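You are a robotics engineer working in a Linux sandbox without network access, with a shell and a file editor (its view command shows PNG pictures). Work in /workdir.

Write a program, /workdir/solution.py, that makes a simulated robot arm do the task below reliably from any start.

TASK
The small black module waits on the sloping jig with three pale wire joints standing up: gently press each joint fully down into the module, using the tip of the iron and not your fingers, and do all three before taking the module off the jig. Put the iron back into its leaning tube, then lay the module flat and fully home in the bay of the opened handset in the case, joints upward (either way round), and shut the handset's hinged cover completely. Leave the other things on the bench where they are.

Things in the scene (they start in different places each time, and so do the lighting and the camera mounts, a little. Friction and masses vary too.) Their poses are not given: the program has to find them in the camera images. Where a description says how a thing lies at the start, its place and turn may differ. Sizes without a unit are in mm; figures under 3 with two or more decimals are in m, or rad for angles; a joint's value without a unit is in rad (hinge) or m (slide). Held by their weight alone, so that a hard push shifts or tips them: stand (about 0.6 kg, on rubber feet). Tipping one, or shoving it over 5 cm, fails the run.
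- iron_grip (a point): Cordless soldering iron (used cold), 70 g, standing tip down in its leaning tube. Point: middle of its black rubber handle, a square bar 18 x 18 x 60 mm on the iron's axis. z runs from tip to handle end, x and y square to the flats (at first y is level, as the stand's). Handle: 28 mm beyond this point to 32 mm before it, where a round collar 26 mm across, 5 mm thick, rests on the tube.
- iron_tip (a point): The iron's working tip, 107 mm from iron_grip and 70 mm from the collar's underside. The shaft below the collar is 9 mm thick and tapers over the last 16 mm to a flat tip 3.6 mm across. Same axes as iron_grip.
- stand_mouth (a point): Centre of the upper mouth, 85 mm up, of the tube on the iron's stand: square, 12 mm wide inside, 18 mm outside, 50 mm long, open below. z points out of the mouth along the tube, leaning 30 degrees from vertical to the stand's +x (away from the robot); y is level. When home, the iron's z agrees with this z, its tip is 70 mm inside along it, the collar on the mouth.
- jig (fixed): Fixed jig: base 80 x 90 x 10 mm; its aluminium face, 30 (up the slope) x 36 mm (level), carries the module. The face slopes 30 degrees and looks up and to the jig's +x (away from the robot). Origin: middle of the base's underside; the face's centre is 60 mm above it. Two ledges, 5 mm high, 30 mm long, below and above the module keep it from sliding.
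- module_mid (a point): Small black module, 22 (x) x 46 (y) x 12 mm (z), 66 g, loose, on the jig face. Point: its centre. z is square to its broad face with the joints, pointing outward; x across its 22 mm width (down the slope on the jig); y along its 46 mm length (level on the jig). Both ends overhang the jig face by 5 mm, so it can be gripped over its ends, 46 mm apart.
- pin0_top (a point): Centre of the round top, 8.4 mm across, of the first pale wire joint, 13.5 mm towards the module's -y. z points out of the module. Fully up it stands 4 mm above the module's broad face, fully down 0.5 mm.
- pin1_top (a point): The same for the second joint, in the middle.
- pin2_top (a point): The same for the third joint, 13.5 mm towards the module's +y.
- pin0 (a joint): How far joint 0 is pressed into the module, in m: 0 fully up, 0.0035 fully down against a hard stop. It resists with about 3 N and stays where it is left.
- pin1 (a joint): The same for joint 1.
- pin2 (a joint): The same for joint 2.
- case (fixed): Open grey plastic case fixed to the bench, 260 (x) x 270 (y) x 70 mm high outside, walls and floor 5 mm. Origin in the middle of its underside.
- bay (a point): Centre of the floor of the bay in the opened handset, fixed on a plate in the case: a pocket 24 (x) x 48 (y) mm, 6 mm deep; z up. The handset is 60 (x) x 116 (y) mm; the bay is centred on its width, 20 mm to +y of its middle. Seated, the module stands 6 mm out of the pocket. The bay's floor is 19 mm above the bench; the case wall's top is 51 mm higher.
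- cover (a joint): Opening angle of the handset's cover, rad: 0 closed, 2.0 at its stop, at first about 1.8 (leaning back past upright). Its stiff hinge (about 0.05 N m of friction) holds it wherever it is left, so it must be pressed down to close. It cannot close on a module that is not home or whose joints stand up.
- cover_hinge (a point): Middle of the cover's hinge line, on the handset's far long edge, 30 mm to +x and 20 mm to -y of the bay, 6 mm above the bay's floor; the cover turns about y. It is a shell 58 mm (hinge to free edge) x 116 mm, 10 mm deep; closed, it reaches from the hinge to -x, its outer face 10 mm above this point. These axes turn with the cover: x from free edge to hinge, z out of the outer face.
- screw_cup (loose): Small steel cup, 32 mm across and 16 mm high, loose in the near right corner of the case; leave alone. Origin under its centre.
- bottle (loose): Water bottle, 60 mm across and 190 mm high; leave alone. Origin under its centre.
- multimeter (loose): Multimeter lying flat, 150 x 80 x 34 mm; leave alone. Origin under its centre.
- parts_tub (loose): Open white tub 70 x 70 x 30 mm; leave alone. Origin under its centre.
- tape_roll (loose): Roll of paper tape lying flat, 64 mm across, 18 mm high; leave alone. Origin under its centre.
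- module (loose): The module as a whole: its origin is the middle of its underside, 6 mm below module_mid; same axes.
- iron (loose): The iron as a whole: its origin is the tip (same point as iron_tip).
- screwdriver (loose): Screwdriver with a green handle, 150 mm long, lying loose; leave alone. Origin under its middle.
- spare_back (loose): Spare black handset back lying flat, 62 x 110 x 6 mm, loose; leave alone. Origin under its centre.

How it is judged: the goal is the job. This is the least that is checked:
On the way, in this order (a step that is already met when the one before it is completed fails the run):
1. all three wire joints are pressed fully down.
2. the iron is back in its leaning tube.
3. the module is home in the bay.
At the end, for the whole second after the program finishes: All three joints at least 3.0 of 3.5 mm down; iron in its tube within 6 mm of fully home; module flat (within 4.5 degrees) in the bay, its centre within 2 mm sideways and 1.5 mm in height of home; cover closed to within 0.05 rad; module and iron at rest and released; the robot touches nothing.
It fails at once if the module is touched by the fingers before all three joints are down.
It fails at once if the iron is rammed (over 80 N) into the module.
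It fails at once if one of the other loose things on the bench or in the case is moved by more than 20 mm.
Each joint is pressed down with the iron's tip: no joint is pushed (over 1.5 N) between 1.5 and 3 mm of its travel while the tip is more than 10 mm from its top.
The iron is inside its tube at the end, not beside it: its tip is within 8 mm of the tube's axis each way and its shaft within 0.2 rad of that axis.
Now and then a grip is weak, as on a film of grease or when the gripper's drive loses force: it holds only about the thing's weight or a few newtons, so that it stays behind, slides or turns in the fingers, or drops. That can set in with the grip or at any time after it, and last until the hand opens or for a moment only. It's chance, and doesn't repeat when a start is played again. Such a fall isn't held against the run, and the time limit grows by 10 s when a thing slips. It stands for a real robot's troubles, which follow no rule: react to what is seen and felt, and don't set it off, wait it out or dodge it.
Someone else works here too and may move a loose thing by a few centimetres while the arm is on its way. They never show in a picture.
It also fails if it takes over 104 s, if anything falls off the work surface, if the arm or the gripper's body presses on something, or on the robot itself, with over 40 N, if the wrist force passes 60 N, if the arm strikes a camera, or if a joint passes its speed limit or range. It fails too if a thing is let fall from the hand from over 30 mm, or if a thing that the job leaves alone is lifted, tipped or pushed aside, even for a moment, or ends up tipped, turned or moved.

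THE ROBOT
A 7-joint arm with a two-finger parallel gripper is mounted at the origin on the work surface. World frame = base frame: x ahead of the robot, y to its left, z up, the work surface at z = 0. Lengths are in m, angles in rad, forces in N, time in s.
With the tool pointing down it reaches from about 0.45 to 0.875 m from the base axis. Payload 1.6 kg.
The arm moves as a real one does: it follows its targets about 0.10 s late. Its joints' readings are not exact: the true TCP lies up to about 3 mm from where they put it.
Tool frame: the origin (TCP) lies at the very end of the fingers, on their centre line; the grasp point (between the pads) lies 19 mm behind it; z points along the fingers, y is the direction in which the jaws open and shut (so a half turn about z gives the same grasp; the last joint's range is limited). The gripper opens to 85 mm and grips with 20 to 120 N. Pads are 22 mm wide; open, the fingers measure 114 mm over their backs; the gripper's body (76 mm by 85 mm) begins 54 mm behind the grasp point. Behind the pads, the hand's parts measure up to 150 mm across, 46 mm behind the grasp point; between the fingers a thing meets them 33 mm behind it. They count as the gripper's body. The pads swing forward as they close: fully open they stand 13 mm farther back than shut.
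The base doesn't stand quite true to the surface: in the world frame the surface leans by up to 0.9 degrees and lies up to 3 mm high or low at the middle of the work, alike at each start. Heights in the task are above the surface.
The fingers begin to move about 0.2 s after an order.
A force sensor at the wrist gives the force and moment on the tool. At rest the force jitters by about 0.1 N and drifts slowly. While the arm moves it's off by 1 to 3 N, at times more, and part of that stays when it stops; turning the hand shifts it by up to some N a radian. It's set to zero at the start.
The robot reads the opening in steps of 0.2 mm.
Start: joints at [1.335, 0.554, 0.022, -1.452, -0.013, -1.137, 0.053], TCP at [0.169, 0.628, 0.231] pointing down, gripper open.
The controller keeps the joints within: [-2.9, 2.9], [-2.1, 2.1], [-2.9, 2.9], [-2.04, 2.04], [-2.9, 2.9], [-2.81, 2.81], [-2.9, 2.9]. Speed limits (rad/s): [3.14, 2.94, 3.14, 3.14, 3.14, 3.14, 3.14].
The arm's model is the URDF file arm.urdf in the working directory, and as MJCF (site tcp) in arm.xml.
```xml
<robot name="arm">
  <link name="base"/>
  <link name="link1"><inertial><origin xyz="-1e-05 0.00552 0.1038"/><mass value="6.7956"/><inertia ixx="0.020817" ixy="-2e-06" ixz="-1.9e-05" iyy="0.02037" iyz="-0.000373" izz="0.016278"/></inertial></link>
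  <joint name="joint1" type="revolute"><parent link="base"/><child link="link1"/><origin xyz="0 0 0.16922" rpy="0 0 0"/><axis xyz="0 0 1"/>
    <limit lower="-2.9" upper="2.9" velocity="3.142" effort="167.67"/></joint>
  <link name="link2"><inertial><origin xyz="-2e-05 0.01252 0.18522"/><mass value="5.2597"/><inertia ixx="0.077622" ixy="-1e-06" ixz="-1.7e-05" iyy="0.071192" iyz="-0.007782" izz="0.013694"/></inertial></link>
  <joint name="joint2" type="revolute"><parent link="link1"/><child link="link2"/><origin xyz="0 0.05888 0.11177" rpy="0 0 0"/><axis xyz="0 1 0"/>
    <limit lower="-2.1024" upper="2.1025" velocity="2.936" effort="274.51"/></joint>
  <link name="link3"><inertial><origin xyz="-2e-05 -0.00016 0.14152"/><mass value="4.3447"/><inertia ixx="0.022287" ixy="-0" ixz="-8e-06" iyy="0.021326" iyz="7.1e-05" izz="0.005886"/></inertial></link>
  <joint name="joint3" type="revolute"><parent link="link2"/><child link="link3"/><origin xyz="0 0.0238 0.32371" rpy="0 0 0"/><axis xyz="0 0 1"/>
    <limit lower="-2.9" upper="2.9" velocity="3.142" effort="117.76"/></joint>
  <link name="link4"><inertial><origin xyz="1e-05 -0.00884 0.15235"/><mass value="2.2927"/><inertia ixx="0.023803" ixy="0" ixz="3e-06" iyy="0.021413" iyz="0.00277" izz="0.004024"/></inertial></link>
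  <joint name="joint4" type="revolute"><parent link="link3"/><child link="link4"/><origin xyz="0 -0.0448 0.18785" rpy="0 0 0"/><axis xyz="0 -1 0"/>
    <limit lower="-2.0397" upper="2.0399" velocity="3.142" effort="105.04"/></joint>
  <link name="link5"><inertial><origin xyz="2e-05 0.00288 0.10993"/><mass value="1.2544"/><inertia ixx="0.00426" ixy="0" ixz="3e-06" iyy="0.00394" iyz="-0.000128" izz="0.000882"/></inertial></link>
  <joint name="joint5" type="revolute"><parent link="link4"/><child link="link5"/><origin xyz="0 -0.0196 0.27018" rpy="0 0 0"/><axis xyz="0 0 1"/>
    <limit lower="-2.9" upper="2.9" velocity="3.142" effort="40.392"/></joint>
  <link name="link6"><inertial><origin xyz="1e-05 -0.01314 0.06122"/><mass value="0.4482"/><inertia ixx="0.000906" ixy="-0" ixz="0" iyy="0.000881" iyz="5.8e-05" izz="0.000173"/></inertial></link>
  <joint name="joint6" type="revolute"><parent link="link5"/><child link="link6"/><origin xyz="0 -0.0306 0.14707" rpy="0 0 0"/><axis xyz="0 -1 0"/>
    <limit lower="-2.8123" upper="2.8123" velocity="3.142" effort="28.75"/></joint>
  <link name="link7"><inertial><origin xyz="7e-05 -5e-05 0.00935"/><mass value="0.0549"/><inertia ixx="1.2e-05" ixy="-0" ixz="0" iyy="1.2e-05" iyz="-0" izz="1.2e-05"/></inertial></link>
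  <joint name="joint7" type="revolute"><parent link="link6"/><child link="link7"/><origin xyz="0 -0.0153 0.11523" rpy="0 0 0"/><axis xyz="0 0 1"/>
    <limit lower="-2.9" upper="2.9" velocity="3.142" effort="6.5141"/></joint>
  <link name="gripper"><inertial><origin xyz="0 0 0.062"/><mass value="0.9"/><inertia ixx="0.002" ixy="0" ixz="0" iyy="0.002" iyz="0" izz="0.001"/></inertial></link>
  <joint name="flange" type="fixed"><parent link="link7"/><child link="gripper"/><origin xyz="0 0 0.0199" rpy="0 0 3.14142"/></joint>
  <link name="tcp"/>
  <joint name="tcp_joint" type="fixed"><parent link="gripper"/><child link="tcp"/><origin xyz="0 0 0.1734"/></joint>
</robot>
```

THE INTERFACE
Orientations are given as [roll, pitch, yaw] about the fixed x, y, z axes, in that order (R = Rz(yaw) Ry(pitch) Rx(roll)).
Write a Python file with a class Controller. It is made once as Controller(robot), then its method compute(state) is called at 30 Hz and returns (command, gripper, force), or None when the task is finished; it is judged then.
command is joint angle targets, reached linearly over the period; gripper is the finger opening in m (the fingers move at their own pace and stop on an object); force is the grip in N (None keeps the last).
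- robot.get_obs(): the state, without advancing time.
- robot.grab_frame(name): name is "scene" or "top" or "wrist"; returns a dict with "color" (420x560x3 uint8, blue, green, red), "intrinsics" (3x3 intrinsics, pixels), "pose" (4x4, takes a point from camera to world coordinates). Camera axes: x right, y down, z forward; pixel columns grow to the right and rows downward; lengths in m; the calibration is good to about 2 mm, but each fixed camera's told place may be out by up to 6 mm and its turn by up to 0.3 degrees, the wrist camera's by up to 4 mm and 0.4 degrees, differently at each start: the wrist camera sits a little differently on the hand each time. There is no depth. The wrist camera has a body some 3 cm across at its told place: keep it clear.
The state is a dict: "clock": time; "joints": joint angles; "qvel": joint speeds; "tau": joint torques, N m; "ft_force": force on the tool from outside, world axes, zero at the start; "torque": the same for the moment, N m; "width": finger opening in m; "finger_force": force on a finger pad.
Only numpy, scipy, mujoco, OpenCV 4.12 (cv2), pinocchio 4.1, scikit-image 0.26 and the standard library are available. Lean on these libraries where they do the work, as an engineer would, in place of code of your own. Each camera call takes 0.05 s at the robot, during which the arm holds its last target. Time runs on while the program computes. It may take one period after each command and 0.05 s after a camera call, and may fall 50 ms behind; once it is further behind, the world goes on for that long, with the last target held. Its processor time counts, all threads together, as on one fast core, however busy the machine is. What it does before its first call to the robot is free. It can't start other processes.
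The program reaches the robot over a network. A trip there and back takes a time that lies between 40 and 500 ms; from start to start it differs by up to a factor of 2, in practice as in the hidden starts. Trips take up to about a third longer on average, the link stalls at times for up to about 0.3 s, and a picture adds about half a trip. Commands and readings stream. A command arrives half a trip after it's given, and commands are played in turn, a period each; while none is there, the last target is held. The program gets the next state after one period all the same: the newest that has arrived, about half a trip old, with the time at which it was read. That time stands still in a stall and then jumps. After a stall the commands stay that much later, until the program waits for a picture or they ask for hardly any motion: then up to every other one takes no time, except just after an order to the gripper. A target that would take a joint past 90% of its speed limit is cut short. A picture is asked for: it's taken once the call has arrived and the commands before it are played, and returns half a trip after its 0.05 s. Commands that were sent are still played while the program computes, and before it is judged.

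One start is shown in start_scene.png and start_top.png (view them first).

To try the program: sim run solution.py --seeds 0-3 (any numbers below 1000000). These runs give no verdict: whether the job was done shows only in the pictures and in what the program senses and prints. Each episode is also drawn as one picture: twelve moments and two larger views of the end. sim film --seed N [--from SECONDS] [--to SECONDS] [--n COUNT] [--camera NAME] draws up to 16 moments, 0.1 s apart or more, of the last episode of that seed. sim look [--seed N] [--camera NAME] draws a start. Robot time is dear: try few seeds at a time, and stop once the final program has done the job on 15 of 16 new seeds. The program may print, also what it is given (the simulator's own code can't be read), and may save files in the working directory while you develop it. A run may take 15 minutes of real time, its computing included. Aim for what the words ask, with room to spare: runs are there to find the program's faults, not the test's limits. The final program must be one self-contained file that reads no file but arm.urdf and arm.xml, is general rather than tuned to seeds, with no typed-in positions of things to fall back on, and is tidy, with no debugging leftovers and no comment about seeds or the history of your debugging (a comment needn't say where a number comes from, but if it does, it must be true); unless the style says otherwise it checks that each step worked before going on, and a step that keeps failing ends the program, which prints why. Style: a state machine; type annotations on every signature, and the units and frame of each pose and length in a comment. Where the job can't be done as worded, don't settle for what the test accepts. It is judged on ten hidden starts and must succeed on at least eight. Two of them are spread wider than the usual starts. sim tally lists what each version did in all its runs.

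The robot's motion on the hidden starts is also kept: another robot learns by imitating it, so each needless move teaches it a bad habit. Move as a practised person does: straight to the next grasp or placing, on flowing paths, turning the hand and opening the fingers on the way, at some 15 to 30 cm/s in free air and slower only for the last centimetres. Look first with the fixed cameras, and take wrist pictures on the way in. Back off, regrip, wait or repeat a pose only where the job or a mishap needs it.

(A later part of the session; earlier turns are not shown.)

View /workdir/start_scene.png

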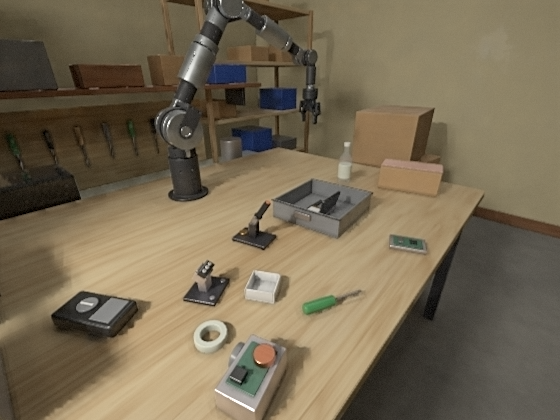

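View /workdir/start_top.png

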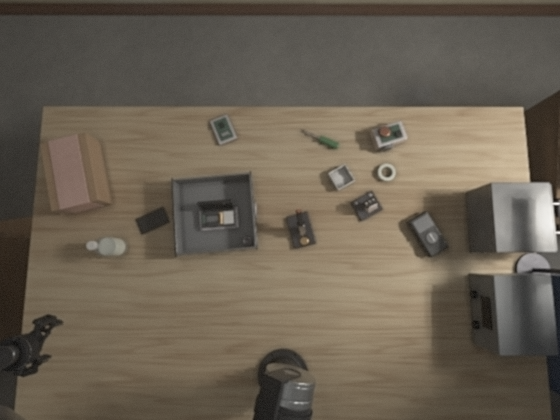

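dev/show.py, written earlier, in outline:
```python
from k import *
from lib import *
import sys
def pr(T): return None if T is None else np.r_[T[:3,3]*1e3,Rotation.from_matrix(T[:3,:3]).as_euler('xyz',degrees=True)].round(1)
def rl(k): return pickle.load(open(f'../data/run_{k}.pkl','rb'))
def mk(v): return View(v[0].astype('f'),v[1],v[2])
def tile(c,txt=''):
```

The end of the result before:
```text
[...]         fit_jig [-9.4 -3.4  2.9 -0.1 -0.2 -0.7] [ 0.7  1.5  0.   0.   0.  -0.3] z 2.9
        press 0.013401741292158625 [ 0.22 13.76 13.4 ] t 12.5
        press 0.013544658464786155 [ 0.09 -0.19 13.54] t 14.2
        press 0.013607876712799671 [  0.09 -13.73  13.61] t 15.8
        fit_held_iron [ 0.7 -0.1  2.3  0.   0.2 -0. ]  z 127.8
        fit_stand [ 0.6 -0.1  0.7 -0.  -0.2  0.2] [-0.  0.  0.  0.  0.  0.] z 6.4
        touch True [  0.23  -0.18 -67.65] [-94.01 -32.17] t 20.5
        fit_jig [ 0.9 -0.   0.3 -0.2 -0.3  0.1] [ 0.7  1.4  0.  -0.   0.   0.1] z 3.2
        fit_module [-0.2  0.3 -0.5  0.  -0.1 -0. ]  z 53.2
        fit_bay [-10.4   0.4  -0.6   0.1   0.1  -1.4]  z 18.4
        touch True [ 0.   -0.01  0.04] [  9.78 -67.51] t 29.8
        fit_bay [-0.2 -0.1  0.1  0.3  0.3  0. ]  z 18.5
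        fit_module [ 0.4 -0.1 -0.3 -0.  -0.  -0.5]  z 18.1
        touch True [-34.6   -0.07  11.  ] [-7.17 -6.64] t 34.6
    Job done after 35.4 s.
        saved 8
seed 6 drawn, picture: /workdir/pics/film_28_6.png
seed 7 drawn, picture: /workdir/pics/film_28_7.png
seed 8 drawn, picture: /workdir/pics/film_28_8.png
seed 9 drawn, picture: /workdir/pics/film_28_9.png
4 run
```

```bash
cd /workdir/dev; export OMP_NUM_THREADS=1 OPENBLAS_NUM_THREADS=1; cat > t4.py <<'E'
from show import *
P=[];ims=[]
for k in range(1,10):
    c=[c for c in rl(k)[2] if c[0]=='fit_held_iron'][0];v=mk(c[1]);I=c[2];eye=v.eye(I)
    def model(p):
        collar = circle(0, 0, 70, 12.8+p[8], NOT_WOOD)[np.arange(-3, 2)];r=4.4+p[9]
        fl = np.vstack([collar, placed(pose(yaw=-np.pi / 16), collar),line((0, -r, 34), (0, -r, 16), NOT_WOOD, 3),line((0, -r, 16), (0, -1.7, 0), NOT_WOOD, 3),line((1.6+p[10], -1, 0), (1.6+p[10], 1, 0), NOT_WOOD, 3),line((0, 1.7, 0), (0, r, 16), NOT_WOOD, 3),line((0, r, 16), (0, r, 34), NOT_WOOD, 3)])
        o=np.vstack([np.delete(button(0,137+p[7],135+p[7],6.9+p[6],RED),[4,5,6,7,8],0),placed(pose(yaw=np.arctan2(eye[1], eye[0])), fl)])
        return placed(I@pose(z=.107)@pose(*p[:6])@pose(z=-.107),o)
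    p,ok=fit(v,model,[.003,.0005,.0001,.005,.03,.0001,.5,.01,.5,.5,1],(5,3,2,1.5));P.append(np.r_[p[:6]*1e3,p[6:]]);print(k,P[-1].round(2),ok.mean())
    ims.append(over(v,[model(p)],(235,280),75,5))
print(np.mean(P,0));cv2.imwrite('../pics/a.png',grid(ims[:6],3))
def heights(v,m):
    def model(p):
        o=[rectangle((-9.5+p[6],-6.5+p[7]),(-20,20),12.2,LIGHT)[np.r_[10:20,30:40]]]+[circle(0,y/MM,14+h,4.3,LIGHT)[4:13] for y,h in zip(PIN_Y,p[3:6])]
        return placed(m@pose(p[0],p[1],yaw=p[2]),np.vstack(o))
    p,ok=fit(v,model,[.002,.002,.02,3,3,3,.001,.5],(2.5,2,1.5));print((p*[1e3,1e3,1,1,1,1,1,1]).round(2),ok[:10].mean(),ok[10:20].mean(),ok[20:].mean())
for k in range(10):
    c=[c for c in rl(k)[2] if c[0]=='fit_jig']
    for a in c: heights(mk(a[1]),a[5][1])
f=pickle.load(open('../data/x2.pkl','rb'))[1][17];v=mk((f[2]['color'],f[2]['intrinsics'],f[3]));heights(v,fit_jig(v,pose(.405,-.14,0,yaw=.3),[],PIN_DOWN)[1])
E
python t4.py
```

View /workdir/pics/a.png

```text
1 [ 0.19  0.67  0.   -0.44 10.64 -0.   -0.59 -0.    0.05 -0.02 -0.52] 0.8888888888888888
2 [ 0.08  0.54  0.   -2.81  7.71 -0.   -0.57 -0.    0.05 -0.09 -0.61] 0.8333333333333334
3 [-0.31  0.35  0.   -0.55 20.83  0.   -0.09 -0.    0.1  -0.03 -0.77] 0.8333333333333334
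4 [ 0.49 -0.08 -0.   -4.09 11.07  0.   -0.44 -0.   -0.12 -0.09 -0.55] 0.8333333333333334
5 [-0.34  0.37  0.   -3.22  5.88  0.    0.08  0.    0.3  -0.17  0.81] 0.8611111111111112
6 [-0.04  0.38  0.   -3.54 -0.45  0.   -0.43  0.   -0.17 -0.4   1.58] 0.8055555555555556
7 [-0.11  0.7   0.01 -3.93  5.67  0.    0.1   0.    0.32 -0.01 -0.88] 0.8611111111111112
8 [-0.36  0.3   0.   -4.21 -0.85  0.   -0.07  0.    0.05 -0.26  2.48] 0.8055555555555556
9 [ 0.11  0.49  0.   -4.47 10.96  0.   -0.45 -0.    0.09 -0.24 -0.84] 0.8888888888888888
[-0.0317  0.4147  0.0031 -3.0294  7.9393  0.     -0.2759  0.      0.0733 -0.1477  0.0756]
[ 0.15 -0.02 -0.01 -0.49  0.17  1.79  0.    0.  ] 0.9 0.7 1.0
[ 0.35 -0.07 -0.   -1.43 -1.17 -0.93  0.   -0.27] 1.0 0.5 1.0
[ 0.36 -0.02  0.    2.31  2.44  2.54  0.   -0.27] 1.0 1.0 1.0
[ 0.36 -0.07 -0.   -1.21 -1.23 -0.93  0.   -0.23] 1.0 1.0 1.0
[ 0.3  -0.05  0.    2.35  2.48  2.1   0.   -0.44] 1.0 1.0 1.0
[ 0.38 -0.09 -0.   -1.18 -1.02 -0.92 -0.   -0.11] 1.0 1.0 1.0
[ 0.26 -0.08 -0.01  1.72  2.25  2.48  0.   -0.17] 1.0 1.0 1.0
[ 0.28 -0.05 -0.   -1.3  -1.22 -1.05 -0.   -0.03] 1.0 1.0 1.0
[ 0.41 -0.16  0.01  3.1   2.23  2.7   0.   -0.32] 1.0 1.0 1.0
[ 0.44 -0.12 -0.   -1.24 -1.28 -0.75  0.   -0.29] 1.0 0.8 1.0
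[ 0.19  0.11  0.    1.79  2.4   1.58  0.   -0.23] 1.0 1.0 1.0
[ 0.41 -0.08 -0.   -1.28 -0.96 -0.76 -0.    0.12] 1.0 1.0 1.0
[ 0.17 -0.    0.    2.41  1.8   2.01  0.    0.04] 1.0 1.0 1.0
[ 0.35 -0.09  0.   -0.85 -0.81 -0.69 -0.   -0.01] 1.0 1.0 1.0
[ 0.24 -0.09 -0.    1.68  2.35  2.65  0.   -0.24] 1.0 1.0 1.0
[ 0.3  -0.07 -0.   -1.27 -1.15 -1.01 -0.    0.15] 1.0 1.0 1.0
[ 0.32 -0.06 -0.    1.52  2.    2.03  0.   -0.34] 1.0 1.0 1.0
[ 0.48 -0.08  0.   -1.26 -1.22 -1.06 -0.   -0.11] 1.0 1.0 1.0
[ 0.1   0.09 -0.    0.88  1.63  1.51  0.   -0.09] 1.0 1.0 1.0
[ 0.35 -0.07 -0.   -1.24 -1.07 -0.95 -0.    0.11] 1.0 1.0 1.0
[ 1.32 -0.25  0.    1.53  1.5   1.82  0.   -0.16] 1.0 1.0 1.0
```

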